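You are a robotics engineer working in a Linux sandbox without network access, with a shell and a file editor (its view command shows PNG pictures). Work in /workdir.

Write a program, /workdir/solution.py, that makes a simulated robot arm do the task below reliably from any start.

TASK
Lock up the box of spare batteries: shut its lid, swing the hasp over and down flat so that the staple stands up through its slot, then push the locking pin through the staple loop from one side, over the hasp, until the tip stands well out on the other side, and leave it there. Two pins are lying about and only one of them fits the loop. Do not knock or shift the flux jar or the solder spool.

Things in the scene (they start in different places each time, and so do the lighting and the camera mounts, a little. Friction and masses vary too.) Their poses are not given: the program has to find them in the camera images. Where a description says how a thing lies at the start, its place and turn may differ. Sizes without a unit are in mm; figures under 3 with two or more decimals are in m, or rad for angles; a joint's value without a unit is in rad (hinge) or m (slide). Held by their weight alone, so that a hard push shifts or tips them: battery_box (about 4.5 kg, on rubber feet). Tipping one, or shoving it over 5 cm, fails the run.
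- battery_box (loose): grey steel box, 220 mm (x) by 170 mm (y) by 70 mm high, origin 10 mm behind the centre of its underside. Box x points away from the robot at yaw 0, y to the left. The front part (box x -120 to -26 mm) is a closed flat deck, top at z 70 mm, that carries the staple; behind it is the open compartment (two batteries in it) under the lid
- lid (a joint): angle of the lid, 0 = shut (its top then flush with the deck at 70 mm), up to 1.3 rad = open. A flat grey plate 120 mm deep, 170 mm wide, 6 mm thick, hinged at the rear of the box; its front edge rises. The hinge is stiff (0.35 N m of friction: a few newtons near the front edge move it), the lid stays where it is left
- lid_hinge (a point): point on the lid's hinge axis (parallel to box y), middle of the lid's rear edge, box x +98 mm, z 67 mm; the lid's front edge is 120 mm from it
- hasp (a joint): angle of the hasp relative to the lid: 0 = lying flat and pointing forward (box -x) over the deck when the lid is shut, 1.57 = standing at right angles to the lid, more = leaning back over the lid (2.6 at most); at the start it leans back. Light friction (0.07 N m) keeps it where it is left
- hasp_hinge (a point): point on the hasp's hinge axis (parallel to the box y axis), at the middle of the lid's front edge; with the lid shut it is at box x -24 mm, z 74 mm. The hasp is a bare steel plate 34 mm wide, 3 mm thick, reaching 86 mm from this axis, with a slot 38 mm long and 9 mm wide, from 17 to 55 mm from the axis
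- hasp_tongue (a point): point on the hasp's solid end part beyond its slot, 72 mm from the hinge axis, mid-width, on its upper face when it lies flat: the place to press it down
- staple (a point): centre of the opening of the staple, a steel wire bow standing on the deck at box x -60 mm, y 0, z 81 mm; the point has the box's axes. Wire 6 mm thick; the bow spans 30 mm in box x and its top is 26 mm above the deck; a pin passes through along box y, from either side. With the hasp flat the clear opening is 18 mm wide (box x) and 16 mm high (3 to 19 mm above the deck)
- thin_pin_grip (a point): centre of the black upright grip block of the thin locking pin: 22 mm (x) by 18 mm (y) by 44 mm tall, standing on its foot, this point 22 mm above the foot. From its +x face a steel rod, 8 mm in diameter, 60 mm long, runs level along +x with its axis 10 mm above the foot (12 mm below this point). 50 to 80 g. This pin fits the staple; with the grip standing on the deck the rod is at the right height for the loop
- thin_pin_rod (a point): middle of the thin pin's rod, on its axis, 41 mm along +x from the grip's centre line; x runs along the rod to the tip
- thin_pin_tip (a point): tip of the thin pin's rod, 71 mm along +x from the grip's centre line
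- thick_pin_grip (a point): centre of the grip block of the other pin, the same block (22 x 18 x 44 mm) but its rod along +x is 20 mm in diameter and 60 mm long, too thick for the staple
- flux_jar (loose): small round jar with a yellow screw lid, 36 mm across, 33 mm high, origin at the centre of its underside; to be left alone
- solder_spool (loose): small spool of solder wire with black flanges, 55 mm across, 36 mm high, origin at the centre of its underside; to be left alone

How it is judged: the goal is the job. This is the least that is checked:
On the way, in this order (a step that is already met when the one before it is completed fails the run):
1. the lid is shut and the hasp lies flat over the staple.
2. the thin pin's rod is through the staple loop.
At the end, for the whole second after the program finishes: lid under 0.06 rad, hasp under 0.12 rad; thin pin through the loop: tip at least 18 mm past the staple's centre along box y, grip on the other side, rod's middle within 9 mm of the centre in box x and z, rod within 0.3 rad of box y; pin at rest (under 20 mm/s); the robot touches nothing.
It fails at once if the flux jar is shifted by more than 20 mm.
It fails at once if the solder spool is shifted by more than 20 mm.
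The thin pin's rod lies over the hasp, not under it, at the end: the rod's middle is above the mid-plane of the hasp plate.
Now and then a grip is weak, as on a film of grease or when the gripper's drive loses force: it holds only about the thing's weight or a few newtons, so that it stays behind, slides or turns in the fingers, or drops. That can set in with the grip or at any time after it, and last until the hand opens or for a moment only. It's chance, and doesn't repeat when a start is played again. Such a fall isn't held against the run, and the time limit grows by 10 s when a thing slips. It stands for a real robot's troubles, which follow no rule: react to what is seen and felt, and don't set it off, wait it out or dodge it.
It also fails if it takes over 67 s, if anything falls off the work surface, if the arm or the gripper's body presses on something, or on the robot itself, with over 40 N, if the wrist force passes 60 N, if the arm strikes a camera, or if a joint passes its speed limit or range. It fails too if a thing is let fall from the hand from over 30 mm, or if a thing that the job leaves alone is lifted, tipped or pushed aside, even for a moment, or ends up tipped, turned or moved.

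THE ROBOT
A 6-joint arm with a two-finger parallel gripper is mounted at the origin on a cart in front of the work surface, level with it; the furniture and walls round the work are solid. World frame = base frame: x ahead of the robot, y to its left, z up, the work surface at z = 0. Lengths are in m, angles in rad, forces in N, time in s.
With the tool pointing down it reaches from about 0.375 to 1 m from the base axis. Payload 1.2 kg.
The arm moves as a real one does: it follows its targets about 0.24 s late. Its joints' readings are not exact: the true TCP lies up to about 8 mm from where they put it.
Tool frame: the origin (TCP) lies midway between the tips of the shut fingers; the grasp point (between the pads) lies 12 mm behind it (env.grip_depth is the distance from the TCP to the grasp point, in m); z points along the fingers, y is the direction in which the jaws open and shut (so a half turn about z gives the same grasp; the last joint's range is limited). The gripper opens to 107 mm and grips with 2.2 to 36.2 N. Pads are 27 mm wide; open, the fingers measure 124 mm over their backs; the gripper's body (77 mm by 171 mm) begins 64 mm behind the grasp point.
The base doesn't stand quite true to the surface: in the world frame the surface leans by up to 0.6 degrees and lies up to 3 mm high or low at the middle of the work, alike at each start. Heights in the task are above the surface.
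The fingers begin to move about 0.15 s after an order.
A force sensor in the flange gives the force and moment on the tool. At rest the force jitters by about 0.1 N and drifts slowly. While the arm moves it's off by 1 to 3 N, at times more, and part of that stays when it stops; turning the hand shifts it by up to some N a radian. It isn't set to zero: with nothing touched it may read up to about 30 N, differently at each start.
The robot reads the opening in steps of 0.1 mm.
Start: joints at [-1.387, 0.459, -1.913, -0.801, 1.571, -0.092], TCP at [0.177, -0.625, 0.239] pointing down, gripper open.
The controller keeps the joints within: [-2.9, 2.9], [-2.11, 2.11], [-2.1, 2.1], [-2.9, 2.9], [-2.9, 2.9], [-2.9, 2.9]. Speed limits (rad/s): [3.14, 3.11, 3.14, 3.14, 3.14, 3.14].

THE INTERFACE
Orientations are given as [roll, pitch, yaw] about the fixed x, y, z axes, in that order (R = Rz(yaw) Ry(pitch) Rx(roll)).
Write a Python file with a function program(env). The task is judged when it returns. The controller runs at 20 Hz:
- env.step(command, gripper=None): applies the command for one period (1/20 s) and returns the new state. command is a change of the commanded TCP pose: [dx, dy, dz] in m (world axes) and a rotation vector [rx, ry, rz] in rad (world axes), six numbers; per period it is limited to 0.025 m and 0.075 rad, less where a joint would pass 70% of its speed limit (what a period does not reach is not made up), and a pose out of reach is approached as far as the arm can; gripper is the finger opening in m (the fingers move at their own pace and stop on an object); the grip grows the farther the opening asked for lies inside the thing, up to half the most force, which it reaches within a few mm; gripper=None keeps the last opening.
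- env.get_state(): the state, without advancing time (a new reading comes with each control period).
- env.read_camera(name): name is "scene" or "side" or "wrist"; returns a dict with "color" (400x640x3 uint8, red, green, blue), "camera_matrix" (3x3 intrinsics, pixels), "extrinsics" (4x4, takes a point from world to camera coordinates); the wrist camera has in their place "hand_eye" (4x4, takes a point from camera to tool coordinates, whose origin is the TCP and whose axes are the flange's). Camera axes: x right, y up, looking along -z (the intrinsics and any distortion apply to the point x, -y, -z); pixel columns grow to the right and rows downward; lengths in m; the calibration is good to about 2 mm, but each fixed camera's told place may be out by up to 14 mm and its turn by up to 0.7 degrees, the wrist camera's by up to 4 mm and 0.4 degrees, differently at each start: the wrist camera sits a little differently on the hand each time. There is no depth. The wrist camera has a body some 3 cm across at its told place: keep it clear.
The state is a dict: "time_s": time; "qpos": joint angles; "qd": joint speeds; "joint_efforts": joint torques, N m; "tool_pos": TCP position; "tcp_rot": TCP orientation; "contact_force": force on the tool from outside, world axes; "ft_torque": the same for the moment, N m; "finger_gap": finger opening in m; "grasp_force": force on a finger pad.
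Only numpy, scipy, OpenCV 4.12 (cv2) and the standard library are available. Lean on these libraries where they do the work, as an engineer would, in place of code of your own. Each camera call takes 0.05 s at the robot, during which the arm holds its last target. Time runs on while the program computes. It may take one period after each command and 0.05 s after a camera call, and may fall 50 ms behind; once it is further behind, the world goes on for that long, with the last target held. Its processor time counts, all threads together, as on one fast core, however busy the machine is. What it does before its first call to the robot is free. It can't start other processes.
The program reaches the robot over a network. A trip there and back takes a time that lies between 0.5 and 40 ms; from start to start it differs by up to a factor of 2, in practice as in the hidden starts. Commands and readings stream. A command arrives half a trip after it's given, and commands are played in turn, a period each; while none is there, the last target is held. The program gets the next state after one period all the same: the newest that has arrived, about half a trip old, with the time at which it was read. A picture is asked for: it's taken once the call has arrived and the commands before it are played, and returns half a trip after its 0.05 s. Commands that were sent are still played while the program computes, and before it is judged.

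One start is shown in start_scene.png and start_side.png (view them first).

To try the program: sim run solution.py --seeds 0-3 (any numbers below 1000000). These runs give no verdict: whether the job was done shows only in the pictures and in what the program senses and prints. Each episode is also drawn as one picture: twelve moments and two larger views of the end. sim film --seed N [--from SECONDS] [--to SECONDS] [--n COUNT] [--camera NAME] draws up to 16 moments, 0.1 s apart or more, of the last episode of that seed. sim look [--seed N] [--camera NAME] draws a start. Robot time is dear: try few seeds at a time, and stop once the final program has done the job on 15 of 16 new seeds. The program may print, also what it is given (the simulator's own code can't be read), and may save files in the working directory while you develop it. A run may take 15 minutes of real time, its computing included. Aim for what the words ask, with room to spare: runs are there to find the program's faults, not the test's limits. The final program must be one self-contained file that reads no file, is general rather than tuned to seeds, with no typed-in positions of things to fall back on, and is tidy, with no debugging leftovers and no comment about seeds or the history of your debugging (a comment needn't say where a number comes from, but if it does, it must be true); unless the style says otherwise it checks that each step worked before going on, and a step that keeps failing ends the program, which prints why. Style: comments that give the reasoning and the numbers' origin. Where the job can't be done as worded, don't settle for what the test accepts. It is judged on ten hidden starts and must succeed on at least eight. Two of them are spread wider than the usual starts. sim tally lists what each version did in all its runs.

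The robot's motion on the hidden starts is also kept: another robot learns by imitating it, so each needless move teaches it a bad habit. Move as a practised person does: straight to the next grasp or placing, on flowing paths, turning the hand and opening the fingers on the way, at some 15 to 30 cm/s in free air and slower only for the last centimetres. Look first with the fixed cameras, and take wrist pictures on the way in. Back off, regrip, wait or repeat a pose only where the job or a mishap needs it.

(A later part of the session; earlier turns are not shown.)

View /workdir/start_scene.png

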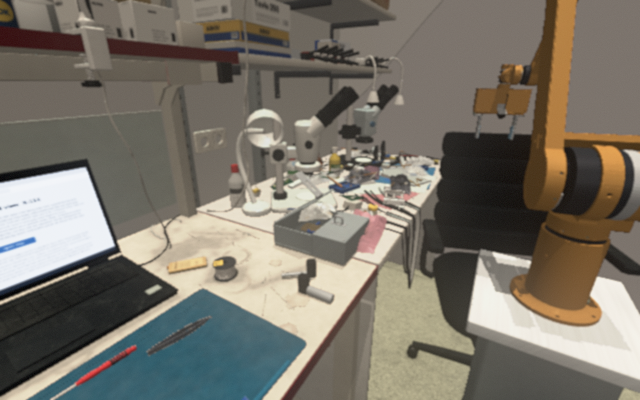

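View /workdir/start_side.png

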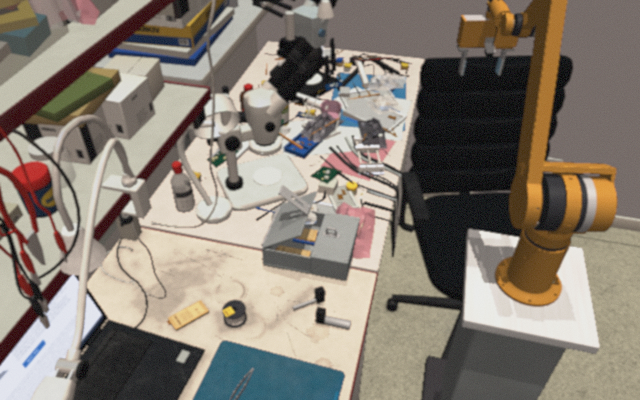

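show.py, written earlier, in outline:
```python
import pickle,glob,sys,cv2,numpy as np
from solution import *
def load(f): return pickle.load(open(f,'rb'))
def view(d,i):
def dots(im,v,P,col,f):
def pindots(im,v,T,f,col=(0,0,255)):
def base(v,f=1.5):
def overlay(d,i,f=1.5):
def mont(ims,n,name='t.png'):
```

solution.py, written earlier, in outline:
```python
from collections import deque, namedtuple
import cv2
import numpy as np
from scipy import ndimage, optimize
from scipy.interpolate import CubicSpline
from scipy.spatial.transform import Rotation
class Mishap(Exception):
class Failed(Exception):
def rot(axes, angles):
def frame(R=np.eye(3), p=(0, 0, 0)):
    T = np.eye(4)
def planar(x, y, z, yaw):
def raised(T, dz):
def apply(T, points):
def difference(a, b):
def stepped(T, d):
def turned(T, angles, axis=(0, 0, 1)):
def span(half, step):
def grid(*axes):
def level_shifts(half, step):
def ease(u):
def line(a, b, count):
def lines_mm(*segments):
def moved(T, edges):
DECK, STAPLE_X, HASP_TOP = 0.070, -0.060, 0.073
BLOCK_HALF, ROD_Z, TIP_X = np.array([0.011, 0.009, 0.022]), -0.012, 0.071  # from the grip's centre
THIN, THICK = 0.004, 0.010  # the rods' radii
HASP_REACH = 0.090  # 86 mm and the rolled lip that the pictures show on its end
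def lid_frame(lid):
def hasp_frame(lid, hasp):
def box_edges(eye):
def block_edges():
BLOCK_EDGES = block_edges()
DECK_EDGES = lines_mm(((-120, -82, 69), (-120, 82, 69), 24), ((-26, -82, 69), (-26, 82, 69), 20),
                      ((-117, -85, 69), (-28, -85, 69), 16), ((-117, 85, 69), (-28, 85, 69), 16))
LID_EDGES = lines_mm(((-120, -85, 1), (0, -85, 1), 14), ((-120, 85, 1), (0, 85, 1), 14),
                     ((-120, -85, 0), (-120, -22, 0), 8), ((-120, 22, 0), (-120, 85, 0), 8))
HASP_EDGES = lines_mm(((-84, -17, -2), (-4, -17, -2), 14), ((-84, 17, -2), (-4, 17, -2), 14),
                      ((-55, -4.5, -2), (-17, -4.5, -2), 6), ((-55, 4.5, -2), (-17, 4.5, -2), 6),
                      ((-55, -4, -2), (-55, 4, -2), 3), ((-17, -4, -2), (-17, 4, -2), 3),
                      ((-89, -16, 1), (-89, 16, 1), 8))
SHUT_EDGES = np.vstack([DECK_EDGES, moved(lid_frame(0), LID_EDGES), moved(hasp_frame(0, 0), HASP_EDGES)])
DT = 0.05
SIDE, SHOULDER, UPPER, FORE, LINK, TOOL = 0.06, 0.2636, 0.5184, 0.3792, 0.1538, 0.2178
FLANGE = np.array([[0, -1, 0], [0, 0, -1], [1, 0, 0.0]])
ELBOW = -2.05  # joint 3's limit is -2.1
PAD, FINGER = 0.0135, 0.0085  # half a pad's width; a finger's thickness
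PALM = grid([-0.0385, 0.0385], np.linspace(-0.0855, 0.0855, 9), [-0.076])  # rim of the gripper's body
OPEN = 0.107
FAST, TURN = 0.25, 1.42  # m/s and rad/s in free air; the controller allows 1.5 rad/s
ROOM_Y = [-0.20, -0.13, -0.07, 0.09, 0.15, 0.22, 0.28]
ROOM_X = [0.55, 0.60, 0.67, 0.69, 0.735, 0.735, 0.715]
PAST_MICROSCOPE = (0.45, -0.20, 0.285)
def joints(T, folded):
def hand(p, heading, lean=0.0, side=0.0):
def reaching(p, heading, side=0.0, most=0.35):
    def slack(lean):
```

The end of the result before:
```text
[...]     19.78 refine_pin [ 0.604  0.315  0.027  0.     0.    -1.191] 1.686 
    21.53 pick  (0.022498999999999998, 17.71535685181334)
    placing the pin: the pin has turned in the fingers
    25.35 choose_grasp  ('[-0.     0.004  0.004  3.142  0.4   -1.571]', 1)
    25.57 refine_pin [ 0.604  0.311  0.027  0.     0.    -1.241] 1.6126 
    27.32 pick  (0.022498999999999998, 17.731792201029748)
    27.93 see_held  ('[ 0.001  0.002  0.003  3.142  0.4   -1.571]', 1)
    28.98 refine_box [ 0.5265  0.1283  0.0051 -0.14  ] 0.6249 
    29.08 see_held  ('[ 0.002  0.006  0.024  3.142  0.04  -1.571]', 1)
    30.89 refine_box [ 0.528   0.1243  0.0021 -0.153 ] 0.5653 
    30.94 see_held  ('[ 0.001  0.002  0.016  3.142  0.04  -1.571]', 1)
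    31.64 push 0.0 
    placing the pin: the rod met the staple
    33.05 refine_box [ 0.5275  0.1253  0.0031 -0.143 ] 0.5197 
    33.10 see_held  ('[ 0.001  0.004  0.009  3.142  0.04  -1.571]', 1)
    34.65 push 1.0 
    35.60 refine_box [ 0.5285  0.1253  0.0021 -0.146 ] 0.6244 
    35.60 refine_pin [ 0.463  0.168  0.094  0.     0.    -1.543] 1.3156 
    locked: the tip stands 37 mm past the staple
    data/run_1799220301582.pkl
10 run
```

```bash
cd /workdir; python3 - <<'E'
from show import *
d5,d12,d8,d9=[load('data/run_%s.pkl'%n) for n in('1799220217090','1799220301582','1799220207569','1799220213328')]
def idx(d,t): return [m[2]-1 for m in d['marks'] if abs(m[1]-t)<.03][0]
ims=[overlay(d5,idx(d5,16.52)),overlay(d5,idx(d5,24.98)),overlay(d5,idx(d5,21.78)),overlay(d12,idx(d12,29.08))]
pindots(ims[2],view(d5,idx(d5,21.78)),planar(.457,.046,.093,-1.843),1.5)
for d in(d8,d9):
    v=view(d,3);im=base(v);box=[m for m in d['marks'] if m[0]=='shut_lid'][0][3]['box'];A=np.arange(0,2.62,.1)
    s=angle_scores(v,box,HASP_EDGES,[hasp_frame(0,a) for a in A]);print(s.round(2));dots(im,v,apply(planar(*box),SHUT_EDGES[:,:3]),(0,255,0),1.5);dots(im,v,apply(planar(*box)@hasp_frame(0,A[s.argmax()]),HASP_EDGES[:,:3]),(0,0,255),1.5);ims.append(im)
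mont(ims,2)
E
```

View /workdir/t.png

```text
[ 0.07  0.06  0.07  0.08  0.2   0.19  0.15  0.07  0.03  0.07  0.06  0.05  0.04  0.09  0.08  0.09  0.09  0.08  0.1   0.1   0.07  0.1   0.24  0.37  0.05  0.02 -0.03]
[ 0.19  0.07  0.13  0.08  0.1   0.06  0.05  0.11  0.14  0.12  0.08  0.06  0.02 -0.01  0.02 -0.01  0.01 -0.04  0.03 -0.09  0.04  0.62  0.09  0.03 -0.07 -0.04 -0.04]
```

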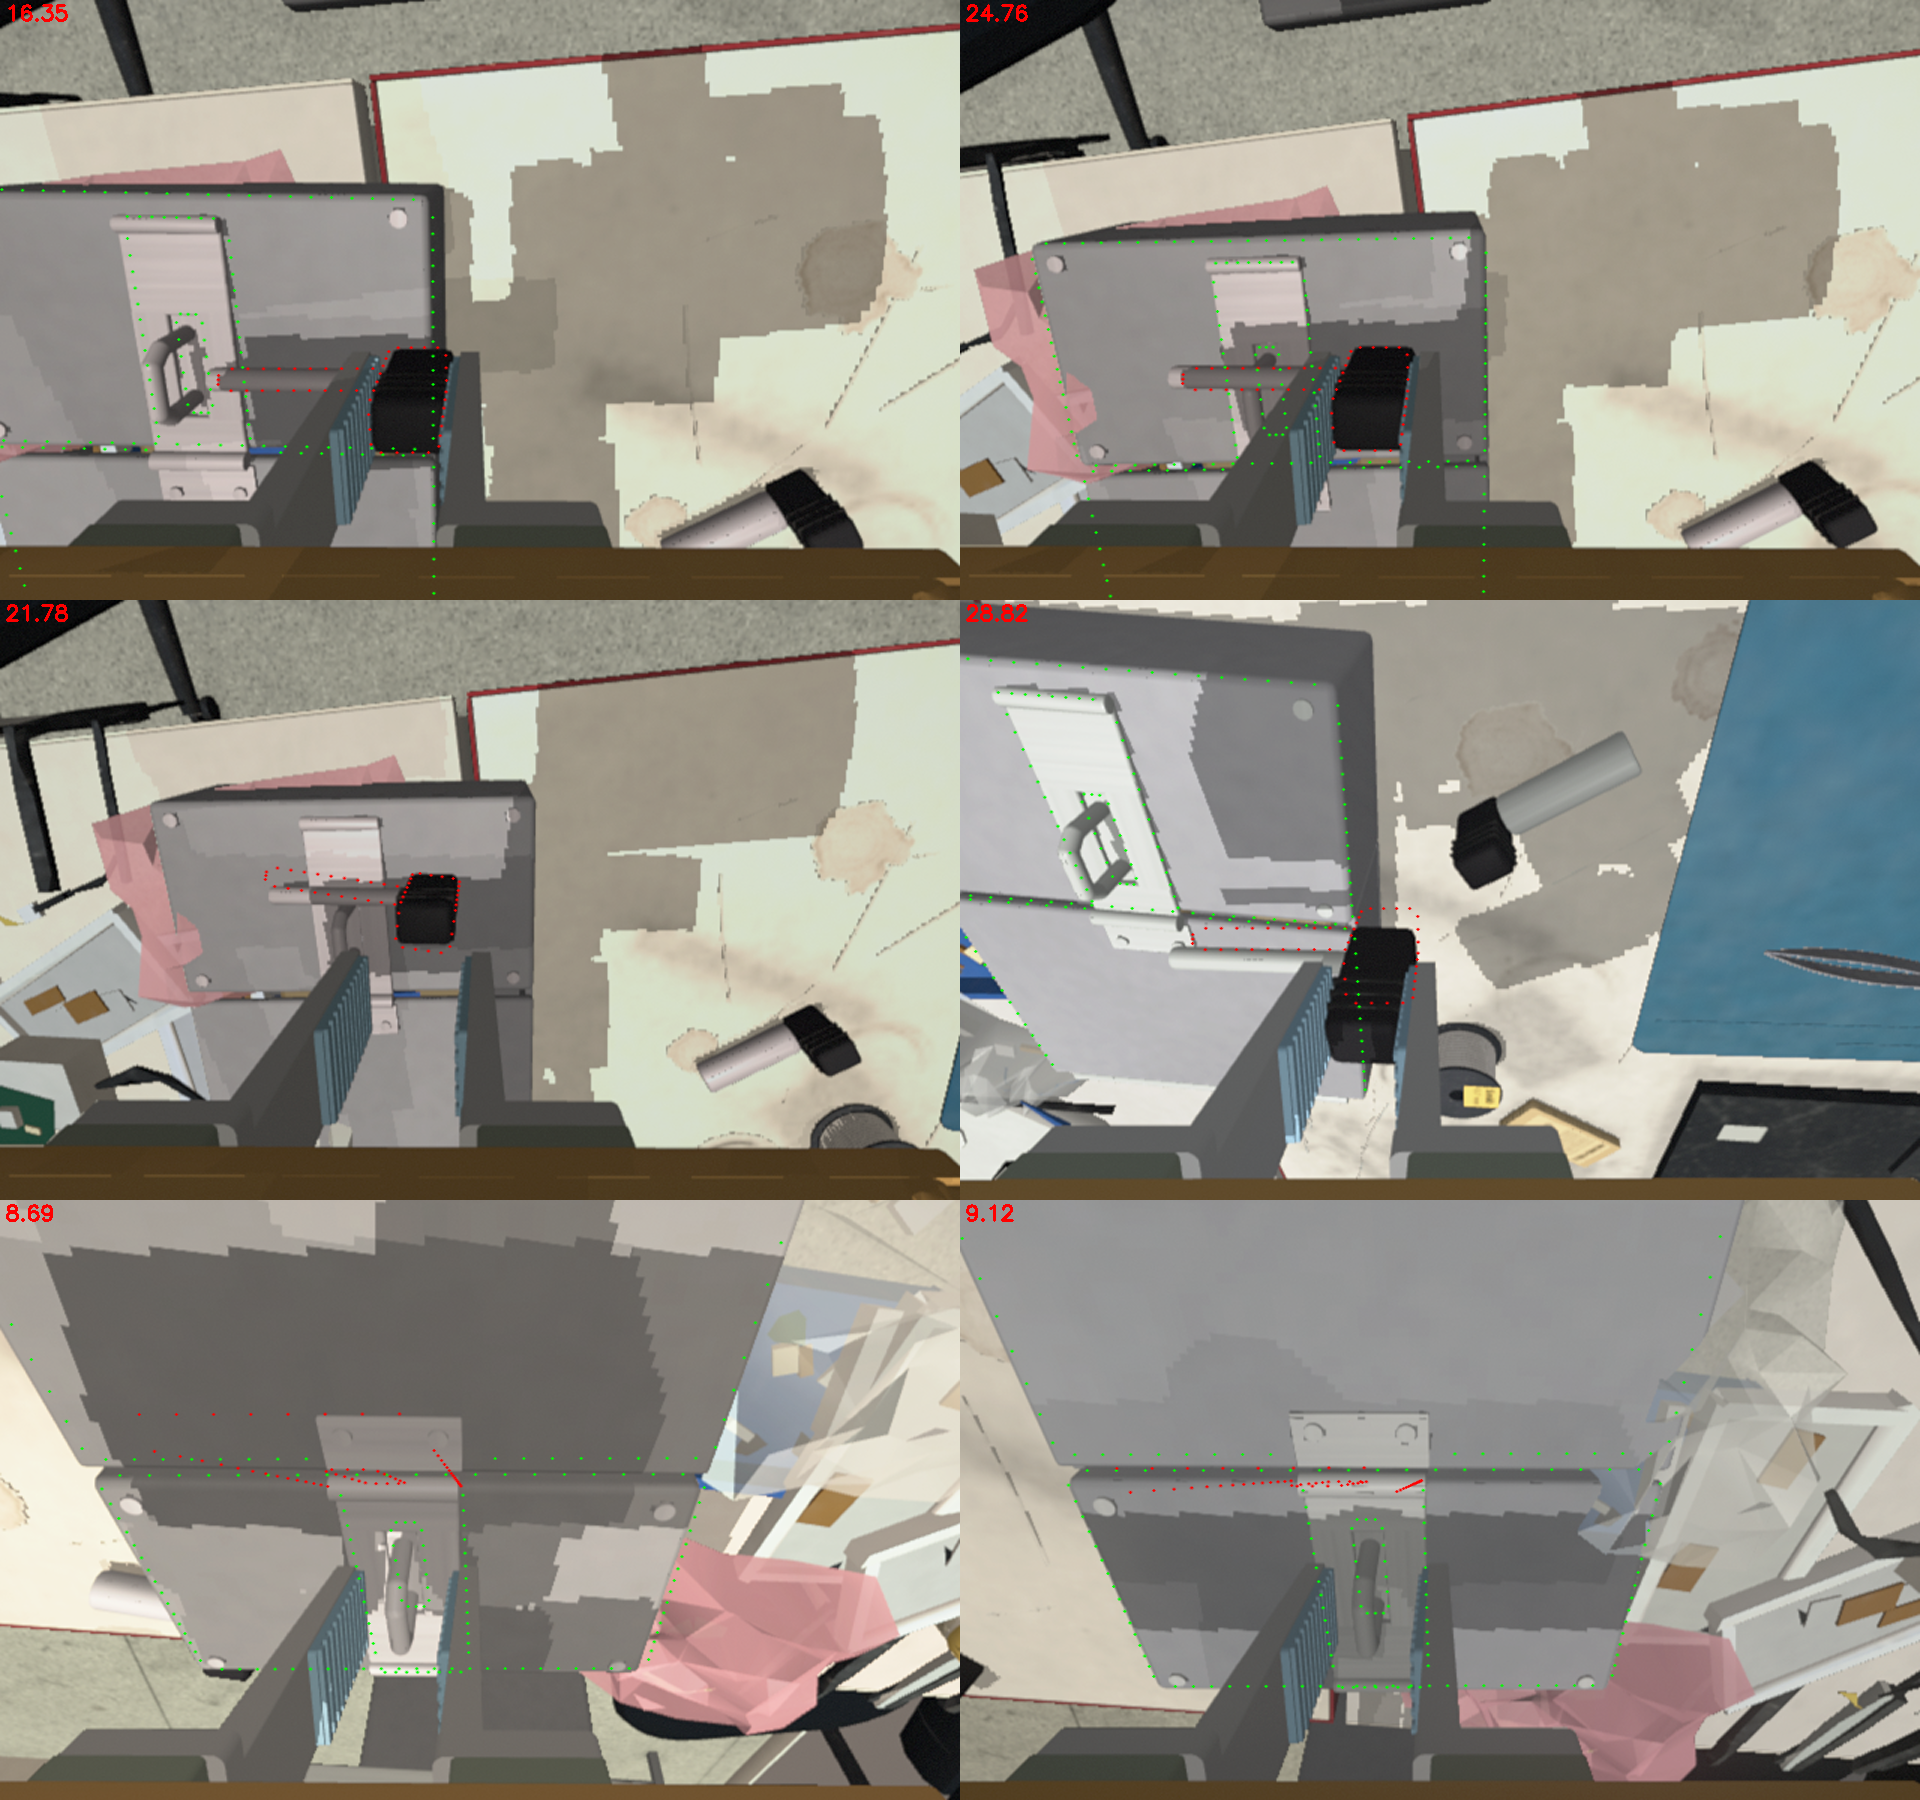

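```bash
cd /workdir; cat > cal.py <<'E'
from show import *
import solution as S
runs=[load(f) for f in sorted(glob.glob('data/run_*'))[-12:]]
def edges(inset,rad):
    rows=[]
    for axis,count in enumerate((4,3,7)):
        first,second=np.delete(np.eye(3),axis,0)
        for a,b in grid([-1,1],[-1,1]):
            middle=(a*first+b*second)*(BLOCK_HALF-inset);half=np.eye(3)[axis]*(BLOCK_HALF-rad)
            rows.append(np.hstack([line(middle-half,middle+half,count),np.tile(np.r_[a*first,b*second],(count,1))]))
    return np.vstack(rows)
data=[]
for d in runs:
    m=[m for m in d['marks'] if m[0]=='see_held']
    if m: v=view(d,m[0][2]-1);data.append((v,v.tool@np.linalg.inv(m[0][3]['grasp'][0])))
    m=[m for m in d['marks'] if m[0]=='see_pin']
    if m: v=view(d,m[0][2]-1);data.append((v,m[0][3]['pin']))
for ix in(.0005,.001,.0015):
  for iy in(0,.0005,.001,.0015):
    r=[]
    for iz in(0,.0005,.001,.0015,.002):
        S.BLOCK_EDGES=edges(np.array([ix,iy,iz]),.002)
        r.append(np.mean([best_pin(v,turned(T,span(.02,.01)),level_shifts(.0015,.0005),.7)[1] for v,T in data]))
    print(ix,iy,np.round(r,3))
for d in runs:
    m=[m for m in d['marks'] if m[0]=='shut_lid']
    v=view(d,3);box=m[0][3]['box'];o=view(d,2)
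    print('flat',round(best_place(v,moved(hasp_frame(0,0),HASP_EDGES),box,(.005,.001),(0,1),(0,1),1.)[1],2),'no hasp',[round(float(best_place(w,moved(hasp_frame(0,0),HASP_EDGES),box+dy,(.005,.001),(0,1),(0,1),1.)[1]),2) for w,dy in((o,0),(v,np.array([0,.05,0,0])))])
v,T=data[0];p=v.project(T[:3,3]).astype(int);cv2.imwrite('t.png',np.hstack([cv2.resize((255*(v.color[p[1]-60:p[1]+60,p[0]-60:p[0]+60,::-1]/255)**.5).astype('u1'),None,fx=4,fy=4,interpolation=cv2.INTER_CUBIC) for v,T in data[:8:2] for p in [v.project(T[:3,3]).astype(int)]]))
E
OMP_NUM_THREADS=1 python3 cal.py
```

View /workdir/t.png

```text
0.0005 0 [1.35  1.384 1.406 1.416 1.414]
0.0005 0.0005 [1.397 1.419 1.426 1.423 1.417]
0.0005 0.001 [1.413 1.421 1.416 1.406 1.39 ]
0.0005 0.0015 [1.4   1.399 1.385 1.363 1.333]
0.001 0 [1.327 1.355 1.372 1.38  1.376]
0.001 0.0005 [1.367 1.384 1.388 1.383 1.375]
0.001 0.001 [1.378 1.381 1.374 1.366 1.347]
0.001 0.0015 [1.364 1.359 1.344 1.32  1.289]
0.0015 0 [1.281 1.308 1.326 1.332 1.328]
0.0015 0.0005 [1.321 1.338 1.339 1.333 1.322]
0.0015 0.001 [1.329 1.329 1.32  1.307 1.29 ]
0.0015 0.0015 [1.309 1.301 1.285 1.26  1.233]
flat 0.14 no hasp [0.26, 0.02]
flat 0.22 no hasp [0.23, 0.03]
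Traceback (most recent call last):
  File "/workdir/cal.py", line 27, in <module>
    v=view(d,3);box=m[0][3]['box'];o=view(d,2)
  File "/workdir/show.py", line 6, in view
    n,a,b,c=d['pics'][i]
            ~~~~~~~~~^^^
IndexError: list index out of range
```

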